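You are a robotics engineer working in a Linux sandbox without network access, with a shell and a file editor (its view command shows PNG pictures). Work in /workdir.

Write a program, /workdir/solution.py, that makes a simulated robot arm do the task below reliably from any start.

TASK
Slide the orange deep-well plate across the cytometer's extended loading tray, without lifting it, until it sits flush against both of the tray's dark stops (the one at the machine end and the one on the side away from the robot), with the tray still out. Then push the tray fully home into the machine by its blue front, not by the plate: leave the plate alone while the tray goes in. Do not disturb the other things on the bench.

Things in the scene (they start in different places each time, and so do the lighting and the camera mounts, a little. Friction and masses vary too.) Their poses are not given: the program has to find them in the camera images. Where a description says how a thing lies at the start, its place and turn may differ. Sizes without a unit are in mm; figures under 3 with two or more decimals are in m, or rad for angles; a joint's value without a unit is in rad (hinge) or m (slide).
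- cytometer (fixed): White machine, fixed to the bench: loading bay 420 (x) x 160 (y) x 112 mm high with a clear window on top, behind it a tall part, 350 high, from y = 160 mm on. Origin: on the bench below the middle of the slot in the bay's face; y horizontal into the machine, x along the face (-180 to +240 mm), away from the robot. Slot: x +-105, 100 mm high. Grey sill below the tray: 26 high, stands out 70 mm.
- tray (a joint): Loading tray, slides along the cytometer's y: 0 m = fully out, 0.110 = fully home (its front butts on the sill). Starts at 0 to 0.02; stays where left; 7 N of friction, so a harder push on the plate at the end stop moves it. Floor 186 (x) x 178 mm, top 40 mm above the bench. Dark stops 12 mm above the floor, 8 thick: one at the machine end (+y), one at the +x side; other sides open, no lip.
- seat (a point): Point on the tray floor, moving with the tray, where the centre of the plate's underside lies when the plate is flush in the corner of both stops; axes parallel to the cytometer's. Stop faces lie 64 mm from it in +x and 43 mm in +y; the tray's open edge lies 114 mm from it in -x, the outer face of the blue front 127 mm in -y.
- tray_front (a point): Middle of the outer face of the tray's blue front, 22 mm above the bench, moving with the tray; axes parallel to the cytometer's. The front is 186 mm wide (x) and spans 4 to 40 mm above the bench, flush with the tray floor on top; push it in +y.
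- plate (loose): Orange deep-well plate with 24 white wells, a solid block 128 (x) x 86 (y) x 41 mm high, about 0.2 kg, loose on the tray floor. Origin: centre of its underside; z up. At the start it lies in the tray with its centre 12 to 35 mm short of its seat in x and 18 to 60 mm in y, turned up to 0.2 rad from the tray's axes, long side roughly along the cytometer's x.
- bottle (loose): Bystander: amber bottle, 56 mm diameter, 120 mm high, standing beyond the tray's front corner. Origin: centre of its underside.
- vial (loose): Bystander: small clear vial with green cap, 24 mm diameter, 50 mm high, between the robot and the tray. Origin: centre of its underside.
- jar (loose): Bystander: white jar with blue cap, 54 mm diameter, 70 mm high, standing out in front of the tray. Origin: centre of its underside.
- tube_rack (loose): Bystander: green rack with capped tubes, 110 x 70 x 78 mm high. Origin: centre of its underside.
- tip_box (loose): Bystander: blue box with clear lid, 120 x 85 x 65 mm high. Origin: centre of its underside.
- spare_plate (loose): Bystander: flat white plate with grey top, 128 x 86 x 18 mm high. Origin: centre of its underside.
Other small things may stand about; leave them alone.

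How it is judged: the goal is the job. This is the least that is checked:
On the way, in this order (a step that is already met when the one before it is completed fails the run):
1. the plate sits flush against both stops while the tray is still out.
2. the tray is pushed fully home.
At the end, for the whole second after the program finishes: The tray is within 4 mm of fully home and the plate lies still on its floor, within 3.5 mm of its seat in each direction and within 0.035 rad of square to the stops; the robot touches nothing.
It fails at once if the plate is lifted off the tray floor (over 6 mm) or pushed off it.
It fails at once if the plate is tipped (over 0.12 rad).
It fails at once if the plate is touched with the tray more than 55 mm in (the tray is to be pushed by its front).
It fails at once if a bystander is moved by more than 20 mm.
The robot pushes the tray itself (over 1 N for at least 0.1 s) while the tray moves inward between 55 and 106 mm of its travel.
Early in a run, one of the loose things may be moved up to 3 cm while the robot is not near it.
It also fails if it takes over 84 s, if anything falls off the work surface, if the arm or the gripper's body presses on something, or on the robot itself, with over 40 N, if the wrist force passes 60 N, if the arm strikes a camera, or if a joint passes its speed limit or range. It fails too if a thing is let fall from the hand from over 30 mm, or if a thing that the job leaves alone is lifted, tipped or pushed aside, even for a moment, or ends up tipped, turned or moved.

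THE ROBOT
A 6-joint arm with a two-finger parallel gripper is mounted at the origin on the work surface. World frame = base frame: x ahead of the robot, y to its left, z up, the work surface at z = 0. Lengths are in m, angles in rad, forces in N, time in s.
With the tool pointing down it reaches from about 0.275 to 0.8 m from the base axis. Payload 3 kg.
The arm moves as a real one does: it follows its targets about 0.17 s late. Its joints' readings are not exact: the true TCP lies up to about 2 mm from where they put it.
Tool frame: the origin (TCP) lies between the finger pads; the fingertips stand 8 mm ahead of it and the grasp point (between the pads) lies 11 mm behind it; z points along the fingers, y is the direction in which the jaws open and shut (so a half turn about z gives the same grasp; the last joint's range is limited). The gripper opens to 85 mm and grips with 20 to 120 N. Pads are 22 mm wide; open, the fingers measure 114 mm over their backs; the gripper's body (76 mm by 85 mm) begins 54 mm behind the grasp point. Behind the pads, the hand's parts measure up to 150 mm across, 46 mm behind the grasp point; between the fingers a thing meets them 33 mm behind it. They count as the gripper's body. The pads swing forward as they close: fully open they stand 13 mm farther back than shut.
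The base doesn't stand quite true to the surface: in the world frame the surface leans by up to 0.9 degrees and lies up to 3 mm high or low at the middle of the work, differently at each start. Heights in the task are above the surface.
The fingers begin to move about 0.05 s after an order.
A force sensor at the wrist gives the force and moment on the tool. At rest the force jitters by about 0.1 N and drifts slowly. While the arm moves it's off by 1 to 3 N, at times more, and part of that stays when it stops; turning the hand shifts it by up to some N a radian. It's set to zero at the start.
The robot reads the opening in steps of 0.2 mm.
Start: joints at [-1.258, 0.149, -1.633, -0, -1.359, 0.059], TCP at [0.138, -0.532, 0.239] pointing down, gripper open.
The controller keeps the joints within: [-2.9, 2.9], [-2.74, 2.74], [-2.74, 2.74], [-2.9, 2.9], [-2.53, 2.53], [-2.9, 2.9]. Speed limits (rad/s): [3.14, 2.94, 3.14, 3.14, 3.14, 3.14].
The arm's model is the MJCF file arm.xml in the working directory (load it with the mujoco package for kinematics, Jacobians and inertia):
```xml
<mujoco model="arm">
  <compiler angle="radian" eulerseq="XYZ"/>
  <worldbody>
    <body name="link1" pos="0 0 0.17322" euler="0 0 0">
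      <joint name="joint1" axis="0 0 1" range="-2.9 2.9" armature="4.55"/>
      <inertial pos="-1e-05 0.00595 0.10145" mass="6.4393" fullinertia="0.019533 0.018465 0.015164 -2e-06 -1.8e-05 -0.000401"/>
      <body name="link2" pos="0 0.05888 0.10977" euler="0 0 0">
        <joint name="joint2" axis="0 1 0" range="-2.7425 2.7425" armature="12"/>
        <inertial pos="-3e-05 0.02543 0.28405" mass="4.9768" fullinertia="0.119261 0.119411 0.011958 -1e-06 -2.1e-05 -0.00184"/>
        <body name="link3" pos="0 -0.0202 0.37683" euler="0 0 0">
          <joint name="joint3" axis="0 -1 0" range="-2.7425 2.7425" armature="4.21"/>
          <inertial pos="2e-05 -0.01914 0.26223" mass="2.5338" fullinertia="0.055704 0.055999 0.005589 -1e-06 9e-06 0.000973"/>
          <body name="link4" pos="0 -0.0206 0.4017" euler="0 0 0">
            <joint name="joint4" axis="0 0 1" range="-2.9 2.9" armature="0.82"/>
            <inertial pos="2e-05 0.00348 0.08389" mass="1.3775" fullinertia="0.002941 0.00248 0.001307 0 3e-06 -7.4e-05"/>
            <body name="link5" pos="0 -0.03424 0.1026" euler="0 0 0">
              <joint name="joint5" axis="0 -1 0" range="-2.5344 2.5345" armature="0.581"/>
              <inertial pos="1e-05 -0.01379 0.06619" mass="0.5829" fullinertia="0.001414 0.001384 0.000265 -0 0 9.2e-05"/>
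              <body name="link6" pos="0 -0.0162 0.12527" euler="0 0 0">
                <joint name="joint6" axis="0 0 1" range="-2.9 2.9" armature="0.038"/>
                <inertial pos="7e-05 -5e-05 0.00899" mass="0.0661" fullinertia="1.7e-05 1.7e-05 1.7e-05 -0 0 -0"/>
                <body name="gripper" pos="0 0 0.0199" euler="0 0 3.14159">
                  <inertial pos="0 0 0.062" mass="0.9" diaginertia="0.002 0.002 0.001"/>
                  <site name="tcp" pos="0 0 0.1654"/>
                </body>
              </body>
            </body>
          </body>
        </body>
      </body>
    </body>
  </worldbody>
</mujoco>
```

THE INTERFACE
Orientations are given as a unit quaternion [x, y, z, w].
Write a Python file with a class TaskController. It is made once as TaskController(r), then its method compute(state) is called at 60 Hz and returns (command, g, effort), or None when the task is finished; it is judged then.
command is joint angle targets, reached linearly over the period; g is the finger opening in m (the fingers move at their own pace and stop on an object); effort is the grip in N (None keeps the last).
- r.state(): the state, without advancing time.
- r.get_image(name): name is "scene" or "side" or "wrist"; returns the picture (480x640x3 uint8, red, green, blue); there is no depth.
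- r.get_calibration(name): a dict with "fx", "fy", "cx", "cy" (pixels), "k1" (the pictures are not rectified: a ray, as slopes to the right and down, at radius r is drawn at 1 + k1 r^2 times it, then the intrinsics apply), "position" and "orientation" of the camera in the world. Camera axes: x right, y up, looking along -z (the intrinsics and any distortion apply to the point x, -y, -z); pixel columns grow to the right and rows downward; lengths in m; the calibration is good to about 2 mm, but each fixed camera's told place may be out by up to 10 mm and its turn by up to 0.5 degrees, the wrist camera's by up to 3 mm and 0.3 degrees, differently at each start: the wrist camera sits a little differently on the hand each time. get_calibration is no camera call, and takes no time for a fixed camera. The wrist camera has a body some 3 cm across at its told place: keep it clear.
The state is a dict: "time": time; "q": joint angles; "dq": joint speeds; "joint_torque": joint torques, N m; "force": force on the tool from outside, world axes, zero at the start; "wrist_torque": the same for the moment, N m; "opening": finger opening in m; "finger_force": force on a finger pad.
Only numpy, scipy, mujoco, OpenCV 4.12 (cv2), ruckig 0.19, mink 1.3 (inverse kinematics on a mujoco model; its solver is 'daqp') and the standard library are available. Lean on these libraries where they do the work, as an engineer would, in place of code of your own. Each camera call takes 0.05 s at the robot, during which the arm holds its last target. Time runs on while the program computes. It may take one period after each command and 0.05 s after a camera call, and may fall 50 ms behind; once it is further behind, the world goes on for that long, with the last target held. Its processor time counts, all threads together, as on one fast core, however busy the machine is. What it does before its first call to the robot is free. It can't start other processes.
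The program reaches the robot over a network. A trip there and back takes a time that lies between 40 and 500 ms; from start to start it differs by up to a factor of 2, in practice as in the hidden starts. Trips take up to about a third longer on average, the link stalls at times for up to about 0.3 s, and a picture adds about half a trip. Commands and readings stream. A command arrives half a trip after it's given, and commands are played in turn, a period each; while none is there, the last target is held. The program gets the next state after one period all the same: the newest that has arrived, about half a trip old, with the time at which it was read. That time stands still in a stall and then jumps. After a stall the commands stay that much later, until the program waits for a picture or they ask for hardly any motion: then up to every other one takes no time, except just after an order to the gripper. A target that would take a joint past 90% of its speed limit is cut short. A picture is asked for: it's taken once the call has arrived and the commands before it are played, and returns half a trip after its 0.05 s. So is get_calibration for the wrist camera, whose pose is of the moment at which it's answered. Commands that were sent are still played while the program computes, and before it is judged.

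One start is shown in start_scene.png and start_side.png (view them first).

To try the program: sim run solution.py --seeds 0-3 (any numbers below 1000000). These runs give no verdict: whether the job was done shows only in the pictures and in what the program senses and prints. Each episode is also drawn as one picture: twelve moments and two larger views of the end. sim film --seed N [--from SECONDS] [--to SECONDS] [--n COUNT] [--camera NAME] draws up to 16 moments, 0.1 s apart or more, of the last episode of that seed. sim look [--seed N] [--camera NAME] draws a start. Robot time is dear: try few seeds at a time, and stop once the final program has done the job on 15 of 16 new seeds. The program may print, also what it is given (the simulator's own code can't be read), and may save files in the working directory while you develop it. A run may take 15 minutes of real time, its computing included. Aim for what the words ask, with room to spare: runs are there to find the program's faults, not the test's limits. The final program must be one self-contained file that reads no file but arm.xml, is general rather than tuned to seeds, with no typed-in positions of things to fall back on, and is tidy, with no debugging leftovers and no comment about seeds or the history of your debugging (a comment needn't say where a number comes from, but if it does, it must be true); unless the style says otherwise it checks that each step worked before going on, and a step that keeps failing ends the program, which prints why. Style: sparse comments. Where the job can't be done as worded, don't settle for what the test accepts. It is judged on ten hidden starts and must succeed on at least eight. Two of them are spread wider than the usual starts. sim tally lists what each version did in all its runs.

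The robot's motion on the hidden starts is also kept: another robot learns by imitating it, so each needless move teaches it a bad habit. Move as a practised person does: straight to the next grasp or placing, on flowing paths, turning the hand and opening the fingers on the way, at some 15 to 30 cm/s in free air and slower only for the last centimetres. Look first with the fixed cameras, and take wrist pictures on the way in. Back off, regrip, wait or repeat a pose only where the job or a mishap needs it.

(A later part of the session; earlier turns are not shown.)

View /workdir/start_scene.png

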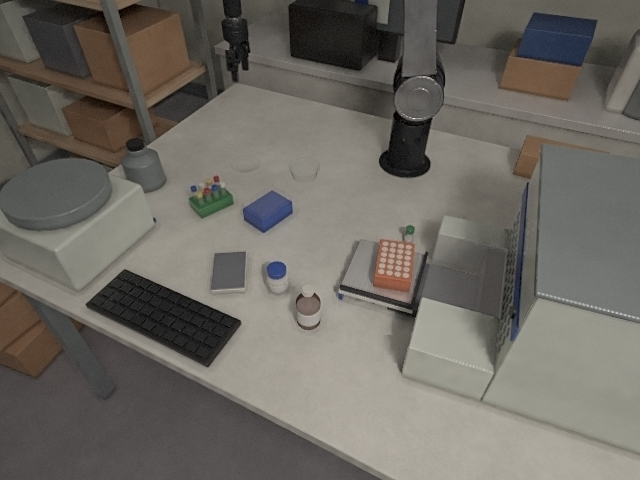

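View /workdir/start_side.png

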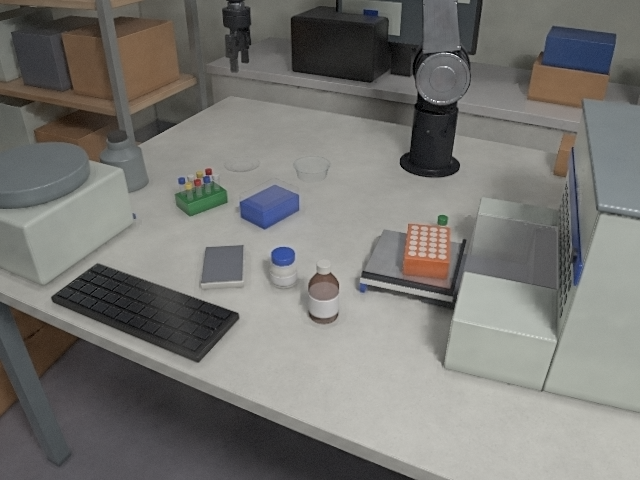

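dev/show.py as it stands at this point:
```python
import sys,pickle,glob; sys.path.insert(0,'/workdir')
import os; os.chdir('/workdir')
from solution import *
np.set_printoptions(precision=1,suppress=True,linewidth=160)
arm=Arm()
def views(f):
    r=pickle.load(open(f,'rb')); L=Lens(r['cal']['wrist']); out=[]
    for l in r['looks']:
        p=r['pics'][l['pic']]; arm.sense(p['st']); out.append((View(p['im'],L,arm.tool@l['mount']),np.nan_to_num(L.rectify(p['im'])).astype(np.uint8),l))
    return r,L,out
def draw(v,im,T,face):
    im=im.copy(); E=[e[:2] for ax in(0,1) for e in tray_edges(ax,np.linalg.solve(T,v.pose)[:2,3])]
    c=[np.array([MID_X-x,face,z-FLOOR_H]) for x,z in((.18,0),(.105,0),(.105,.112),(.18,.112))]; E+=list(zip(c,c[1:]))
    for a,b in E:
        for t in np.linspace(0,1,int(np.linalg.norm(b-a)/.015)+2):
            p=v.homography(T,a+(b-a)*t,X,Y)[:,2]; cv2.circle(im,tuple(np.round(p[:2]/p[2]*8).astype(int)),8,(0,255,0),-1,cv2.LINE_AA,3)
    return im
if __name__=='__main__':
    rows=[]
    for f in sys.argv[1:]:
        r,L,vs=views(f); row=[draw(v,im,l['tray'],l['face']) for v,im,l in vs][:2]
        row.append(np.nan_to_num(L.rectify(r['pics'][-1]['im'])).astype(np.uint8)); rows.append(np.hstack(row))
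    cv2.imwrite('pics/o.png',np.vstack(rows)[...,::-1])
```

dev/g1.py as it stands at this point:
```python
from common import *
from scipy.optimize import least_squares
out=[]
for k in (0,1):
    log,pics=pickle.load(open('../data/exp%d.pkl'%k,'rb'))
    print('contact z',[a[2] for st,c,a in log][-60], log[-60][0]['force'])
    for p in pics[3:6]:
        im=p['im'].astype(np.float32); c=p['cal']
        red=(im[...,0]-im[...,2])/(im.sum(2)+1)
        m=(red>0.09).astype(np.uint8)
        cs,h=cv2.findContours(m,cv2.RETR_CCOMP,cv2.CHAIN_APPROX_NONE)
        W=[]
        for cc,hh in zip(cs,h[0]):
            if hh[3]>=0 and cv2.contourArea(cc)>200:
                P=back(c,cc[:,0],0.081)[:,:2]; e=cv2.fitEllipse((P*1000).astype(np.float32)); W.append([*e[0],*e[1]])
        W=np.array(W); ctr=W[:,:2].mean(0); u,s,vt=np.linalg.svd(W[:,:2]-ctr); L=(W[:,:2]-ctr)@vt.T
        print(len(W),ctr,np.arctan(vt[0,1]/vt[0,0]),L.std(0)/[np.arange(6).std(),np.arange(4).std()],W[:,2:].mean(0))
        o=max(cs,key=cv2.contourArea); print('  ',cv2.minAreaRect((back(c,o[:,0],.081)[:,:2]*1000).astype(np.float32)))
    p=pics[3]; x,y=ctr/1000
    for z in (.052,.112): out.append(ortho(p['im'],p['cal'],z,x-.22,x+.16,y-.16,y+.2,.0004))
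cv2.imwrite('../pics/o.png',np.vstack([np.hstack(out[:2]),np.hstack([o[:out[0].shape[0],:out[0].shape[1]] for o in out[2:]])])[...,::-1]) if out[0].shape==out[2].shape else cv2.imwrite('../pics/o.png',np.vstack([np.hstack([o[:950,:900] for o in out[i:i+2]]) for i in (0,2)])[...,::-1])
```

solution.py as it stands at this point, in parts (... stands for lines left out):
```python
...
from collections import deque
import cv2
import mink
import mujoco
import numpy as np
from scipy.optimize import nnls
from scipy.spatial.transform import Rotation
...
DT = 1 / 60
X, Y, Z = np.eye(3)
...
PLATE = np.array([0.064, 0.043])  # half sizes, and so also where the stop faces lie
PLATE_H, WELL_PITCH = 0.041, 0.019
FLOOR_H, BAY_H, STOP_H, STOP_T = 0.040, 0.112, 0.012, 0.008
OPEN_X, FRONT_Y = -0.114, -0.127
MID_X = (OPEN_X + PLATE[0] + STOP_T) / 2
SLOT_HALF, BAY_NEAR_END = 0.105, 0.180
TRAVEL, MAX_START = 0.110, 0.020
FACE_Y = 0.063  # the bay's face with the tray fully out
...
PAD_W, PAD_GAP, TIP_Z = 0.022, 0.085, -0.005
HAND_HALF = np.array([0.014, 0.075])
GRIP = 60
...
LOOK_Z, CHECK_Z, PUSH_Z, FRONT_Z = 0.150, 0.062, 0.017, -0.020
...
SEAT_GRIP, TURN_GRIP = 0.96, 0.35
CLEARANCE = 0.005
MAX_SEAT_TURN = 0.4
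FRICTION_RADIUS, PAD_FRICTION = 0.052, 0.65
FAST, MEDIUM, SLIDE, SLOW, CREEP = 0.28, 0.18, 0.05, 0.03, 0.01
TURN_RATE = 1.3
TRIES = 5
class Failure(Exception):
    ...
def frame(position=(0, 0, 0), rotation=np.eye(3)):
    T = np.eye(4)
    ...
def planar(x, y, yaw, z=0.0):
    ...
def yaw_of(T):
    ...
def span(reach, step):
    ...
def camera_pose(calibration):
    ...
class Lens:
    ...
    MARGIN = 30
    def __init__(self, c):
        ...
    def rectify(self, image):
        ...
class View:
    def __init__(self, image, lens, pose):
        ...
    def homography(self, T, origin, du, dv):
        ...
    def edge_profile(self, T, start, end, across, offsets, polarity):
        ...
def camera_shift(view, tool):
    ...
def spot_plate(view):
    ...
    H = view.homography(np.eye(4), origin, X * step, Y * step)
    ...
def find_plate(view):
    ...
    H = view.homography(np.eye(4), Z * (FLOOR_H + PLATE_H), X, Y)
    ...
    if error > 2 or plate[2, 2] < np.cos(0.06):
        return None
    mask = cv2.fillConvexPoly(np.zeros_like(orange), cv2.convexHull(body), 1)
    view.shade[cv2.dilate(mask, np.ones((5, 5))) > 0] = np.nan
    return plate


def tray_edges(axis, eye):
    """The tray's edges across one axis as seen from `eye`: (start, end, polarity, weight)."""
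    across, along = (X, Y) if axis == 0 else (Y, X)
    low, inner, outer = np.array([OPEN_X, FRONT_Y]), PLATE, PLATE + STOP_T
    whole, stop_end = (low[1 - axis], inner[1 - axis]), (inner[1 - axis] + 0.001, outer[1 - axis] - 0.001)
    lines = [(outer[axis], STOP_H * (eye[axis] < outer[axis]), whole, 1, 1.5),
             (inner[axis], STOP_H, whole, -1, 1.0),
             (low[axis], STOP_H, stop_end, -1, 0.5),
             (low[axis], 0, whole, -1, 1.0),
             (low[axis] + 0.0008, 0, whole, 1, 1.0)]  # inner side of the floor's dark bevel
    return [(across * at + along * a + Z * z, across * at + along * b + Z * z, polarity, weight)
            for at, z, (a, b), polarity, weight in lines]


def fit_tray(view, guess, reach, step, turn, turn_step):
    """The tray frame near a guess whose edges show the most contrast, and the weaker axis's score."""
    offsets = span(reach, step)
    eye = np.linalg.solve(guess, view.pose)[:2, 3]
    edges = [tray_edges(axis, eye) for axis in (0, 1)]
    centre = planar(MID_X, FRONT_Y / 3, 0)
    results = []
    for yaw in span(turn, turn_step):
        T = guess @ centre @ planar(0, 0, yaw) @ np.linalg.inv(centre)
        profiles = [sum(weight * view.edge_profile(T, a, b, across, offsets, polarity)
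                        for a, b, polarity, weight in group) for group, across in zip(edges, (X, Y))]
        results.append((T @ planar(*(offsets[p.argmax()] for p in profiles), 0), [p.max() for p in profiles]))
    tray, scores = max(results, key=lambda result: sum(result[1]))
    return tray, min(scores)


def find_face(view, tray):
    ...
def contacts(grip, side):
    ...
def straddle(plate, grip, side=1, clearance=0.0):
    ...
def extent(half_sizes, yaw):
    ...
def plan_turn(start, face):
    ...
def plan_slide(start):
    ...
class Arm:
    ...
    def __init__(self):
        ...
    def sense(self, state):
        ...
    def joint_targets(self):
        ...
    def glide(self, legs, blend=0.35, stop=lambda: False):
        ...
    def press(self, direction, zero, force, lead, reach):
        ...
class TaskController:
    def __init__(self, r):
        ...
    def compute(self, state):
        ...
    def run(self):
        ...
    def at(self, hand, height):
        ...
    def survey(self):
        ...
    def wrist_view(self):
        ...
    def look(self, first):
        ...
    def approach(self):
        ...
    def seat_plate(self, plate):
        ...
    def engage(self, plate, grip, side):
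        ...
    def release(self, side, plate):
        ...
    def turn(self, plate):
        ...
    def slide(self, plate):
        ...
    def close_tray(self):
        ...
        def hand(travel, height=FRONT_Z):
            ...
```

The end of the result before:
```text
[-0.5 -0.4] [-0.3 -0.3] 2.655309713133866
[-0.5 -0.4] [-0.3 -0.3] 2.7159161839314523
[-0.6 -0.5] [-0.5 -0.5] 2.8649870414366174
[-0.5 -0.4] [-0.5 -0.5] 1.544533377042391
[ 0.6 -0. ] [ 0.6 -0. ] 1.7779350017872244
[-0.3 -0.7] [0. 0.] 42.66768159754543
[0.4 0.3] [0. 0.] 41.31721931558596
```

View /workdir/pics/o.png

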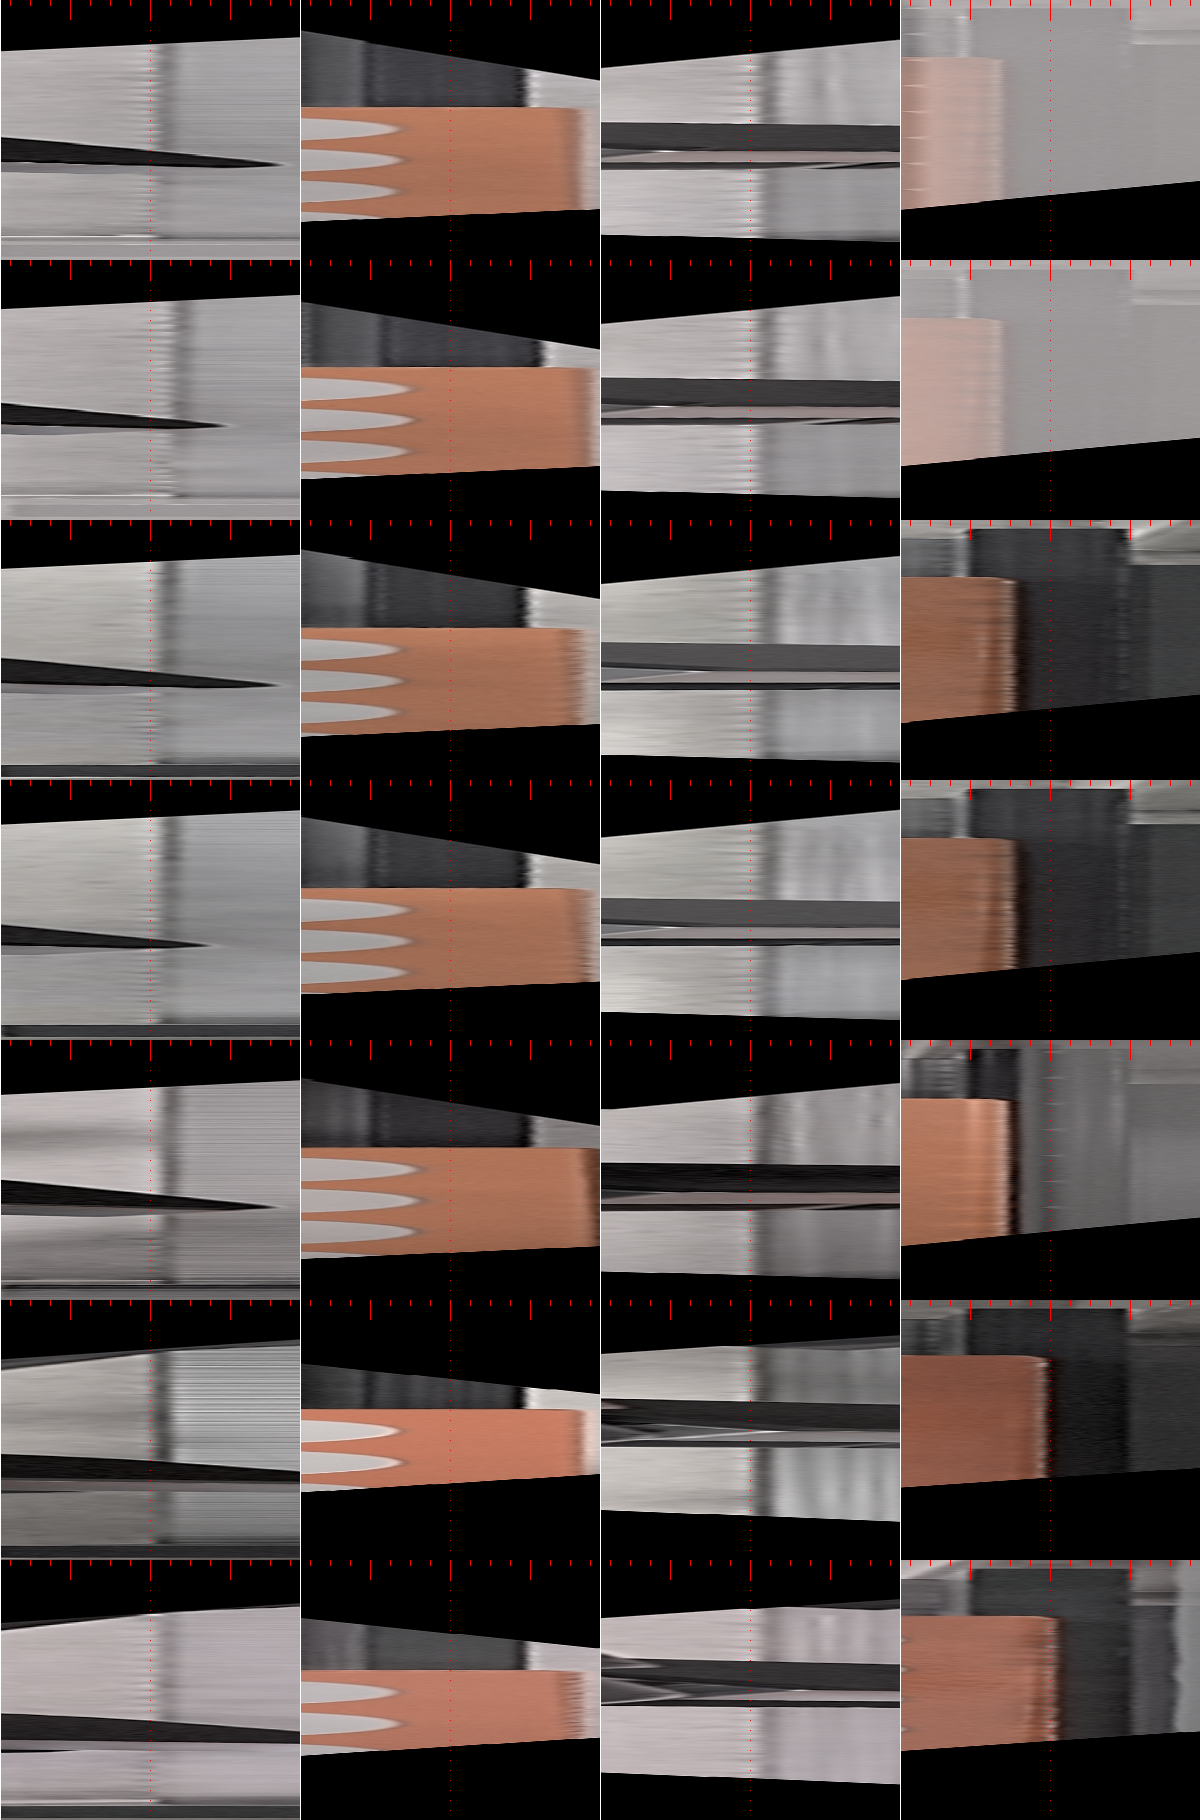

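```bash
cd /workdir; cat > dev/t10.py <<'E'
from show import *
f=sorted(glob.glob('data/run*.pkl'))[2]; r,L,vs=views(f); T=r['looks'][0]['tray']; Ti=np.linalg.inv(T)
for i,(st,tg,tool) in enumerate(r['log'][:r['end']]):
    if i>195 and i%6==0: print(i,'%.2f'%st['time'],(Ti@[*tg[:3],1])[:3]*1e3,(Ti@tool)[:3,3]*1e3,st['force']@T[:3,:3],'%.3f'%np.linalg.norm(st['dq']))
print([(p['i'],p['st']['time'],np.linalg.norm(p['st']['dq']).round(3)) for p in r['pics']])
log,_=pickle.load(open('data/exp2.pkl','rb'))
for k in range(1,len(log)-30):
    if (log[k][1]==log[k+1][1]).all() and (log[k][1]!=log[k-1][1]).any() and k<400: print(k,np.array([np.linalg.norm(l[2][:3]-log[k][1][:3])*1e3 for l in log[k:k+26:2]]))
E
python dev/t10.py
```

```text
198 3.62 [-36.3 -77.8 144.3] [-113.2 -187.5  153.9] [-6.6 -4.3  0.2] 0.881
204 3.71 [-33. -73. 144.] [ -97.5 -166.3  152.7] [-6.5 -4.4 -0.1] 0.914
210 3.81 [-32.6 -72.4 144. ] [ -81.6 -143.4  151.3] [-6.2 -5.1  0.1] 0.954
216 3.92 [-32.6 -72.4 144. ] [ -64.4 -118.9  149.8] [-6.  -4.2 -0.6] 0.948
222 4.66 [-32.6 -72.5 143.9] [-32.7 -72.8 144.2] [-6.2 -6.  -0.2] 0.012
228 4.76 [-33.5 -72.7 140.6] [-32.7 -72.6 144.1] [-6.2 -6.  -0. ] 0.006
234 4.84 [-36.8 -73.7 129.1] [-32.6 -72.5 144. ] [-6.1 -6.1 -0.2] 0.005
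240 4.96 [-41.6 -75.1 112.3] [-32.7 -72.5 143.9] [-6.2 -5.9 -0.2] 0.010
246 5.06 [-46.5 -76.6  95.1] [-32.7 -72.4 143.2] [-5.9 -5.8  1.1] 0.128
252 5.15 [-51.4 -78.   77.8] [-33.9 -72.8 135.3] [-5.1 -5.3  0.5] 0.390
258 5.26 [-55.8 -79.4  61.3] [-39.3 -74.4 117.8] [-6.2 -5.4 -0.5] 0.488
264 5.36 [-58.3 -80.1  48.2] [-44.7 -76.  101.2] [-5.3 -5.4 -0.9] 0.480
270 5.46 [-58.7 -80.2  38.5] [-49.2 -77.4  85.4] [-5.7 -6.   0.6] 0.469
276 5.56 [-58.7 -80.2  29.5] [-53.7 -78.7  69. ] [-5.8 -6.5  0.3] 0.411
282 5.66 [-58.7 -80.2  20.6] [-56.9 -79.6  54.7] [-5.5 -5.4  0.3] 0.306
288 5.76 [-58.1 -79.5  14.2] [-58.1 -80.   43.4] [-6.9 -5.4  0.2] 0.221
294 5.86 [-56.6 -77.8  12.1] [-58.2 -80.1  34. ] [-6.  -5.8 -0.3] 0.203
300 5.96 [-54.7 -75.2  12. ] [-58.3 -80.   25. ] [-6.  -5.5  0. ] 0.187
306 6.06 [-53.  -71.4  12. ] [-58.2 -79.7  17.5] [-6.  -5.7 -0.1] 0.126
312 6.15 [-51.5 -66.8  12. ] [-58.5 -79.   12.7] [-5.7 -5.5  0.1] 0.078
318 6.24 [-50. -62.  12.] [-59.6 -77.9   9.2] [-6.2 -5.5  0.2] 0.099
324 6.35 [-48.4 -57.3  12. ] [-56.5 -74.1   9.5] [-7.4 -7.5 -0.5] 0.175
330 6.44 [-46.9 -52.5  12. ] [-52.7 -69.6  10.8] [-6.9 -6.8 -0.4] 0.194
336 6.55 [-45.4 -47.7  12. ] [-49.9 -64.1  11.5] [-6.3 -6.4 -0.5] 0.210
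342 6.66 [-43.8 -43.   12. ] [-48.8 -59.1  11.7] [-6.6 -5.9 -0.8] 0.207
348 6.74 [-42.2 -38.3  12. ] [-47.6 -55.2  11.7] [-5.9 -5.7 -0.7] 0.207
354 6.86 [-40.5 -33.6  12. ] [-45.9 -49.7  11.9] [-6.  -6.1 -0.4] 0.204
360 6.96 [-39.1 -30.1  12. ] [-44.4 -44.9  11.9] [-6.1 -6.  -0.2] 0.199
366 7.06 [-38.5 -28.7  12. ] [-42.8 -40.2  12. ] [-6.6 -5.9 -0.3] 0.185
372 7.15 [-38.5 -28.6  12. ] [-41.3 -36.   12. ] [-6.2 -6.3 -0.5] 0.167
378 7.24 [-38.5 -28.6  12. ] [-39.9 -32.3  12. ] [-6.3 -5.8 -0.5] 0.124
384 7.36 [-38.5 -28.1  12. ] [-38.9 -29.5  11.9] [-6.4 -6.1  0.9] 0.048
390 7.43 [-38.5 -27.1  12. ] [-38.8 -29.   11.9] [-6.5 -7.1  0.9] 0.017
396 7.56 [-38.5 -26.9  12. ] [-38.7 -28.9  11.9] [-6.6 -7.4  0. ] 0.008
402 7.66 [-38.5 -26.3  12. ] [-38.6 -28.3  12. ] [-6.4 -6.8  0.1] 0.018
408 7.74 [-38.5 -25.6  12. ] [-38.5 -27.6  12. ] [-6.2 -6.4 -0.2] 0.017
414 7.86 [-38.5 -24.9  12. ] [-38.4 -26.9  12. ] [-6.4 -6.3 -0.4] 0.012
420 7.96 [-38.5 -24.5  12. ] [-38.5 -26.5  12. ] [-5.2 -8.5 -0.1] 0.021
426 8.06 [-38.  -24.5  12. ] [-38.5 -26.3  12. ] [ -5.7 -11.3   0.3] 0.016
432 8.16 [-37.  -24.5  12. ] [-38.5 -26.2  12. ] [ -6.  -12.6   0.9] 0.012
438 8.27 [-36.  -24.5  12. ] [-38.4 -25.9  12. ] [ -6.3 -12.6   0.8] 0.013
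444 8.36 [-35.  -24.5  12. ] [-38.4 -25.8  11.9] [ -8.5 -12.6   1.7] 0.028
450 8.46 [-34.  -24.5  12. ] [-38.  -25.6  11.9] [ -9.4 -12.5   2.4] 0.036
456 8.55 [-33.3 -24.5  12. ] [-37.7 -25.5  11.8] [-11.5 -12.6   3.9] 0.050
462 8.65 [-34.5 -25.2  12. ] [-37.1 -25.3  11.7] [-12.9 -12.2   3.2] 0.042
468 8.75 [-38.2 -27.6  12. ] [-36.4 -25.   11.5] [-13.7 -12.3   2.9] 0.041
474 8.86 [-41.8 -29.9  15. ] [-35.9 -24.8  11.3] [-12.2 -12.2   2.5] 0.004
480 8.94 [-42.7 -30.5  28.7] [-35.9 -24.8  11.3] [-12.1 -12.4   2.4] 0.002
486 9.05 [-42.8 -30.5  46.2] [-37.1 -25.1  10.7] [-5.2 -5.8  0.2] 0.118
492 9.15 [-42.8 -30.5  56.1] [-40.8 -26.6  11.9] [-6.7 -5.7 -0.8] 0.206
498 9.26 [-42.8 -30.5  57. ] [-41.7 -26.9  23.9] [-5.3 -5.7 -0.4] 0.328
504 9.35 [-42.8 -30.5  57. ] [-45.2 -28.2  37.2] [-6.  -5.5 -0.4] 0.323
510 9.72 [-42.6 -31.3  56.9] [-43.6 -29.9  56.1] [-6.  -5.5 -0.3] 0.015
516 9.81 [-41.1 -39.7  56.2] [-43.3 -30.3  56.3] [-5.9 -5.4 -0. ] 0.009
522 9.92 [-37.5 -60.3  54.5] [-43.  -30.5  56.6] [-6.2 -5.1 -0.2] 0.028
528 10.02 [-33.1 -85.6  52.4] [-42.8 -31.3  56.6] [-6.1 -4.7 -0.2] 0.141
534 10.12 [ -28.7 -111.    50.3] [-41.3 -35.4  57. ] [-6.2 -4.7  0.2] 0.641
540 10.22 [ -24.6 -134.5   46.9] [-37.  -49.4  58.7] [-6.1 -5.2  1. ] 1.259
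546 10.32 [ -22.3 -147.8   37.3] [-33.7 -69.1  57.7] [-6.2 -6.4  0. ] 1.535
552 10.42 [ -21.8 -150.4   20.9] [-29.3 -93.5  55.5] [-6.3 -6.4 -0.5] 1.635
558 10.48 [ -21.8 -150.4    2.9] [ -26.4 -110.    54. ] [-5.1 -6.2 -0.2] 1.549
564 10.62 [ -21.8 -150.2  -13.7] [ -19.9 -137.5   50.7] [-4.5 -8.6  0.9] 0.840
570 10.72 [ -21.8 -148.7  -23.2] [ -17.5 -145.8   42.3] [-3.7 -8.7 -0.6] 0.429
576 10.79 [ -21.8 -146.   -25. ] [ -17.5 -148.5   33.8] [-4.4 -8.2  0.6] 0.311
582 10.91 [ -21.8 -143.   -25. ] [ -18.2 -149.3   14. ] [-4.5 -8.   1. ] 0.387
588 11.02 [ -21.8 -140.   -25. ] [ -20.4 -149.8   -6.9] [-5.3 -7.5 -0.3] 0.310
594 11.12 [ -21.8 -136.9  -25. ] [ -21.8 -150.1  -19.4] [-4.4 -7.8 -0.3] 0.154
600 11.22 [ -21.8 -132.4  -25. ] [ -21.7 -150.1  -23.8] [-3.9 -8.1  0.1] 0.070
606 11.31 [ -21.8 -125.4  -25. ] [ -21.7 -148.1  -24.7] [-4.3 -7.9 -0. ] 0.074
612 11.42 [ -21.8 -117.5  -25. ] [ -22.5 -143.7  -25.3] [-4.6 -7.6  0.2] 0.084
618 11.52 [ -21.8 -109.5  -25. ] [ -23.5 -139.3  -26.2] [-4.1 -7.8  0.4] 0.095
624 11.62 [ -21.8 -101.5  -25. ] [ -24.3 -134.5  -27.1] [ -6.5 -17.8   5.3] 0.115
630 11.71 [-21.8 -93.5 -25. ] [ -24.  -129.   -27.1] [-10.2 -15.6   4.7] 0.149
636 11.81 [-21.8 -85.5 -25. ] [ -23.6 -121.6  -27.2] [-11.3 -15.8   4. ] 0.169
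642 11.92 [-21.8 -77.5 -25. ] [ -23.5 -113.   -27.3] [-10.3 -15.5   3.1] 0.177
648 12.01 [-21.8 -69.5 -25. ] [ -23.5 -105.7  -27.3] [-11.4 -15.5   3.7] 0.179
654 12.12 [-21.8 -61.5 -25. ] [-23.5 -97.1 -27.2] [-11.6 -15.8   3.8] 0.180
660 12.22 [-21.8 -55.4 -25. ] [-23.5 -89.1 -27.2] [-11.2 -15.3   3.7] 0.182
666 12.22 [-21.8 -53.2 -25. ] [-23.5 -88.4 -27.2] [-11.1 -15.4   3.9] 0.181
672 12.42 [-21.8 -53.  -25. ] [-23.5 -73.1 -27.2] [-11.2 -15.3   3.6] 0.183
678 12.51 [-21.8 -53.  -25. ] [-23.4 -66.2 -27.3] [-10.4 -14.9   3.2] 0.146
684 12.61 [-21.8 -53.  -25. ] [-23.4 -60.7 -27.3] [-10.  -15.5   3.5] 0.112
690 12.72 [-21.8 -52.5 -25. ] [-23.4 -56.6 -27.3] [-10.8 -14.4   3.4] 0.060
696 12.81 [-21.8 -51.5 -25. ] [-23.4 -55.1 -27.3] [-10.6 -14.8   3.5] 0.020
702 12.90 [-21.8 -50.5 -25. ] [-23.4 -54.6 -27.3] [-10.3 -14.6   3.1] 0.009
708 13.02 [-21.8 -49.5 -25. ] [-23.4 -54.  -27.3] [-10.1 -14.7   2.9] 0.018
714 13.12 [-21.8 -48.5 -25. ] [-23.4 -53.2 -27.3] [-10.3 -15.    3. ] 0.021
720 13.20 [-21.8 -47.5 -25. ] [-23.4 -52.4 -27.3] [-10.2 -14.7   3. ] 0.024
726 13.32 [-21.8 -46.5 -25. ] [-23.4 -51.3 -27.3] [-10.2 -15.2   3.1] 0.024
732 13.41 [-21.8 -45.5 -25. ] [-23.4 -50.3 -27.3] [-10.5 -15.1   3.3] 0.024
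738 13.52 [-21.8 -44.5 -25. ] [-23.4 -49.3 -27.3] [-10.4 -14.9   3.1] 0.023
744 13.62 [-21.8 -43.5 -25. ] [-23.4 -48.3 -27.3] [-10.6 -15.2   3.4] 0.023
750 13.71 [-21.8 -42.5 -25. ] [-23.4 -47.4 -27.3] [-10.6 -15.2   3.5] 0.021
756 13.82 [-21.8 -41.7 -25. ] [-23.4 -46.7 -27.3] [-10.1 -21.1   4.9] 0.018
762 13.92 [-21.8 -41.7 -25. ] [-23.4 -46.7 -27.3] [-10.7 -21.7   5. ] 0.016
768 14.02 [-21.8 -41.8 -25. ] [-23.4 -46.8 -27.3] [-11.3 -25.2   5.6] 0.033
774 14.12 [-21.8 -43.3 -25. ] [-23.4 -46.8 -27.3] [-12.  -28.1   6.8] 0.011
780 14.22 [-21.8 -48.6 -25. ] [-23.4 -46.8 -27.3] [-12.2 -28.2   7. ] 0.002
786 14.32 [-21.8 -56.1 -24.1] [-23.4 -46.8 -27.3] [-12.1 -28.2   6.7] 0.001
792 14.42 [-21.8 -61.7 -16.6] [-23.4 -46.8 -27.3] [-12.1 -28.1   6.7] 0.001
798 14.52 [-21.8 -64.6  -1.2] [-23.3 -46.8 -27.3] [-11.5 -23.5   6.3] 0.038
804 14.59 [-21.8 -66.8  16.7] [-22.9 -47.6 -27.3] [-4.  -7.   0.7] 0.088
810 14.59 [-21.8 -69.   34.5] [-22.9 -47.6 -27.3] [-4.  -7.   0.7] 0.088
816 14.59 [-21.8 -70.8  49.5] [-22.9 -47.6 -27.3] [-4.  -7.   0.7] 0.088
822 14.92 [-21.8 -71.6  56.2] [-20.6 -62.2  -2.8] [-4.7 -7.6  0.3] 0.087
828 15.02 [-21.8 -71.7  57. ] [-20.8 -64.    0.3] [-4.4 -7.5 -0.6] 0.140
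[(0, 0.3167, np.float64(0.001)), (220, 4.3583, np.float64(0.063)), (220, 4.625, np.float64(0.014)), (506, 9.65, np.float64(0.022)), (897, 16.5083, np.float64(0.082)), (897, 16.775, np.float64(0.015))]
208 [33.4 26.8 20.8 15.8 12.6  8.6  6.8  4.7  3.8  0.6  0.5  0.4  0.3]
319 [7.6 7.3 6.5 5.3 4.  2.9 2.1 1.5 1.1 0.8 0.7 0.6 0.5]
```

```bash
cd /workdir; python - <<'E'
s=open('solution.py').read()
a=s.index('def tray_edges'); b=s.index('def fit_tray')
s=s[:a]+'''def tray_edges(axis, eye):
    """The tray's edges across one axis as seen from `eye`: (start, end, polarity)."""
    across, along = (X, Y) if axis == 0 else (Y, X)
    low, inner, outer = np.array([OPEN_X, FRONT_Y]), PLATE, PLATE + STOP_T
    whole, stop_end = (low[1 - axis], inner[1 - axis]), (inner[1 - axis] + 0.001, outer[1 - axis] - 0.001)
    lines = [(inner[axis], STOP_H, whole, -1), (low[axis], STOP_H, stop_end, -1),
             (low[axis] + 0.0005, 0, whole, -1), (low[axis] + 0.0013, 0, whole, 1)]  # the floor's dark bevel
    if axis == 0:  # the end stop's outer edge is lost against the machine's dark inside
        lines.append((outer[0], STOP_H * (eye[0] < outer[0]), whole, 1))
    return [(across * at + along * a + Z * z, across * at + along * b + Z * z, polarity)
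            for at, z, (a, b), polarity in lines]


'''+s[b:]
s=s.replace('''sum(weight * view.edge_profile(T, a, b, across, offsets, polarity)
                        for a, b, polarity, weight in group) for group, across in zip(edges, (X, Y))]''','''sum(view.edge_profile(T, a, b, across, offsets, polarity) for a, b, polarity in group)
                    for group, across in zip(edges, (X, Y))]''')
open('solution.py','w').write(s)
E
cat > dev/t11.py <<'E'
from show import *
def firsts():
    for k in range(6):
        log,pics=pickle.load(open('data/exp%d.pkl'%k,'rb')); p=[p for p in pics if p['n']=='wrist'][1+(k<2)]; arm.sense(p['b']); c=p['cal']; L=Lens(c); v=View(p['im'],L,camera_pose(c)); v.pose[:3,3]+=arm.tool[:3,:3]@camera_shift(v,arm.tool)
        yield 'exp%d'%k,v,np.nan_to_num(L.rectify(p['im'])).astype(np.uint8),p['pose'][3]-(1.0,1.0,.8,.8,.95,.95)[k]+(-.1,.1,0,0,0,0)[k],None
    for f in sorted(glob.glob('data/run*.pkl')):
        r,L,vs=views(f)
        if vs: yield f[8:],vs[0][0],vs[0][1],yaw_of(vs[0][2]['old']),r
def fit(v,yaw):
    P=find_plate(v); T=P@planar(0,0,yaw-yaw_of(P))@planar(.02,.04,0)
    T,s1=fit_tray(v,T,.055,.001,.08,.008); T1=T
    T,s2=fit_tray(v,T,.03,.0005,0,1)
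    T,s3=fit_tray(v,T,.003,.0003,.008,.002); return P,T,T1,s3
if __name__=='__main__':
  rows=[]
  for n,v,rgb,yaw,r in firsts():
    P,T,T1,sc=fit(v,yaw); off=span(.04,.0005); eye=np.linalg.solve(T,v.pose)[:2,3]; o=[]
    for ax,ac in enumerate((X,Y)):
        pr=np.array([v.edge_profile(T,a,b,ac,off,p) for a,b,p in tray_edges(ax,eye)]); s=pr.sum(0); o+=[(pr[:,79:82].max(1)*10).round().astype(int),'%.1f/%.1f'%(s[78:83].max(),s[abs(off)>.002].max())]
    print(n,'d1',np.linalg.solve(T,T1)[:2,3]*1e3,*o,'eye',eye*1e3)
    row=[]
    for o,al in ((np.array([-.21,.035,-.04]),X*.09),(np.array([-.21,.035,.072]),X*.22),(np.array([MID_X-.105,.035,-.04]),Z*.12)):
        H=v.homography(T,o,Y*.0001,al/200); im=cv2.warpPerspective(rgb,H,(330,200),flags=cv2.INTER_CUBIC|cv2.WARP_INVERSE_MAP)
        im=cv2.convertScaleAbs(im,alpha=1.8,beta=-110)*(im>61).astype(np.uint8)
        for u in range(0,330,10): im[:(14 if u%50==0 else 5),u]=(255,0,0)
        im[:,0]=255; im[0]=255; row.append(im)
    rows.append(np.hstack(row))
  if len(rows)%2: rows.append(rows[0]*0)
  cv2.imwrite('pics/o.png',np.vstack([np.hstack(rows[i:i+2]) for i in range(0,len(rows),2)])[...,::-1])
E
python dev/t11.py
```

View /workdir/pics/o.png

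```text
exp0 d1 [-0.2 -1.8] [7 8 0 5 7] 2.6/0.5 [ 2 10  1  0] 1.3/1.2 eye [-14.7  -6.6]
exp1 d1 [ 0.2 -1.1] [ 0 10  8  8  7] 3.1/0.8 [5 0 9 7] 2.1/1.2 eye [-0.8  8.1]
exp2 d1 [ 0.2 -0.5] [ 1 10  5  7  6] 2.5/0.9 [6 0 4 8] 1.7/1.1 eye [ 1.5 -7.4]
exp3 d1 [-0.4  0.8] [ 5 10  3  4  7] 2.9/0.7 [7 0 4 6] 1.6/1.2 eye [10.  -2.6]
exp4 d1 [-0.  -5.3] [7 6 4 6 7] 2.9/0.5 [ 3 10  1  0] 1.3/0.8 eye [ 20.8 -14.6]
exp5 d1 [  0.6 -11.3] [2 8 5 6 7] 2.7/0.5 [ 0 10  1  0] 1.0/0.8 eye [ 24.  -24.3]
220895_32757.pkl d1 [0.2 0.5] [ 9 10  5  4 10] 3.6/0.7 [8 0 6 7] 1.8/1.1 eye [19.2 27.3]
220913_2269.pkl d1 [ 0.1 -2.7] [6 8 3 6 7] 2.9/0.8 [ 4 10  1  0] 1.4/1.4 eye [-3.4 -2.2]
220913_61229.pkl d1 [0.8 3.5] [ 6 10  4  6  7] 3.3/0.7 [2 0 5 8] 1.4/1.2 eye [ 8.5 -9.1]
```

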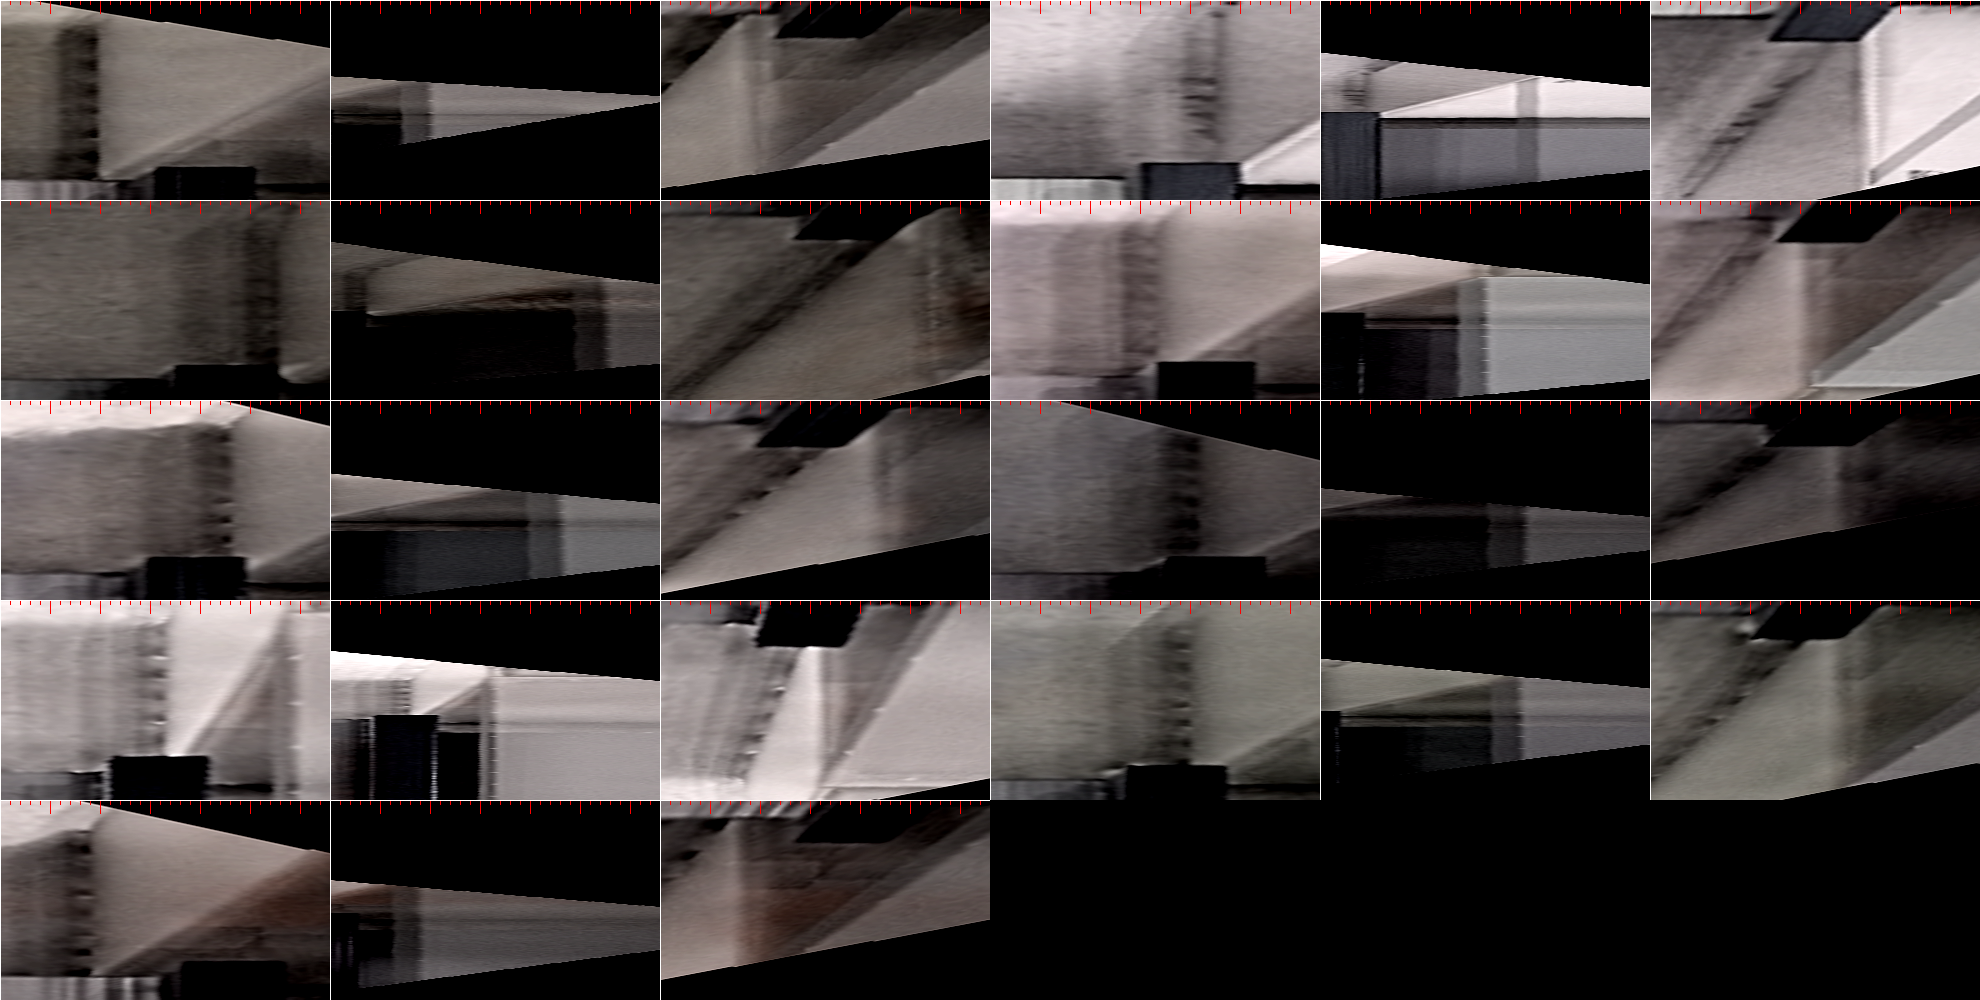

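```bash
cd /workdir; cat > dev/t12.py <<'E'
from t11 import *
for n,v,rgb,yaw,r in firsts():
    P,T,T1,sc=fit(v,yaw); off=span(.004,.0002); eye=np.linalg.solve(T,v.pose)[:2,3]; o=[]
    for ax,ac in enumerate((X,Y)):
        pr=np.array([np.convolve(v.edge_profile(T,a,b,ac,off,p),np.ones(3)/3,'same') for a,b,p in tray_edges(ax,eye)]); o+=[off[pr.argmax(1)]*1e3,(pr.max(1)*10).round().astype(int)]
    print(n,*o)
E
python dev/t12.py
```

```text
exp0 [-0.2  0.2 -3.4 -0.2  0. ] [6 7 1 2 6] [-2.4  0.2 -2.8 -2.4] [3 9 1 5]
exp1 [-3.8  0.2 -0.2  0.  -0.2] [1 8 5 6 5] [-1.6  2.2 -0.2  0.2] [4 8 6 5]
exp2 [-2.   0.2 -0.2  0.   0.2] [1 9 3 5 6] [ 0.2  3.2 -0.2  0.4] [ 5 10  2  6]
exp3 [-0.2  0.2 -0.4  0.  -0.2] [3 9 2 2 7] [ 0.   2.6 -0.2  0.2] [ 5 10  2  3]
exp4 [-0.2 -0.2 -0.4  0.   0. ] [5 6 3 4 6] [-3.2 -0.2 -3.8 -3.2] [3 8 1 2]
exp5 [ 0.2  0.6 -0.2  0.2  0.4] [1 7 3 3 6] [-2.8  0.  -3.  -2.6] [3 9 1 1]
220895_32757.pkl [ 0.   0.2 -0.4  0.   0. ] [ 7 10  3  2  9] [ 0.   2.4 -0.4  0. ] [ 6 10  3  4]
220913_2269.pkl [-0.2  0.2 -0.2  0.   0. ] [4 7 2 3 7] [-2.6 -0.2 -2.8 -2.6] [ 4 10  3  4]
220913_61229.pkl [ 0.2  0.4 -0.2  0.2  0.2] [4 9 3 4 7] [-1.8  2.6 -0.2  0. ] [ 2 10  3  5]
```

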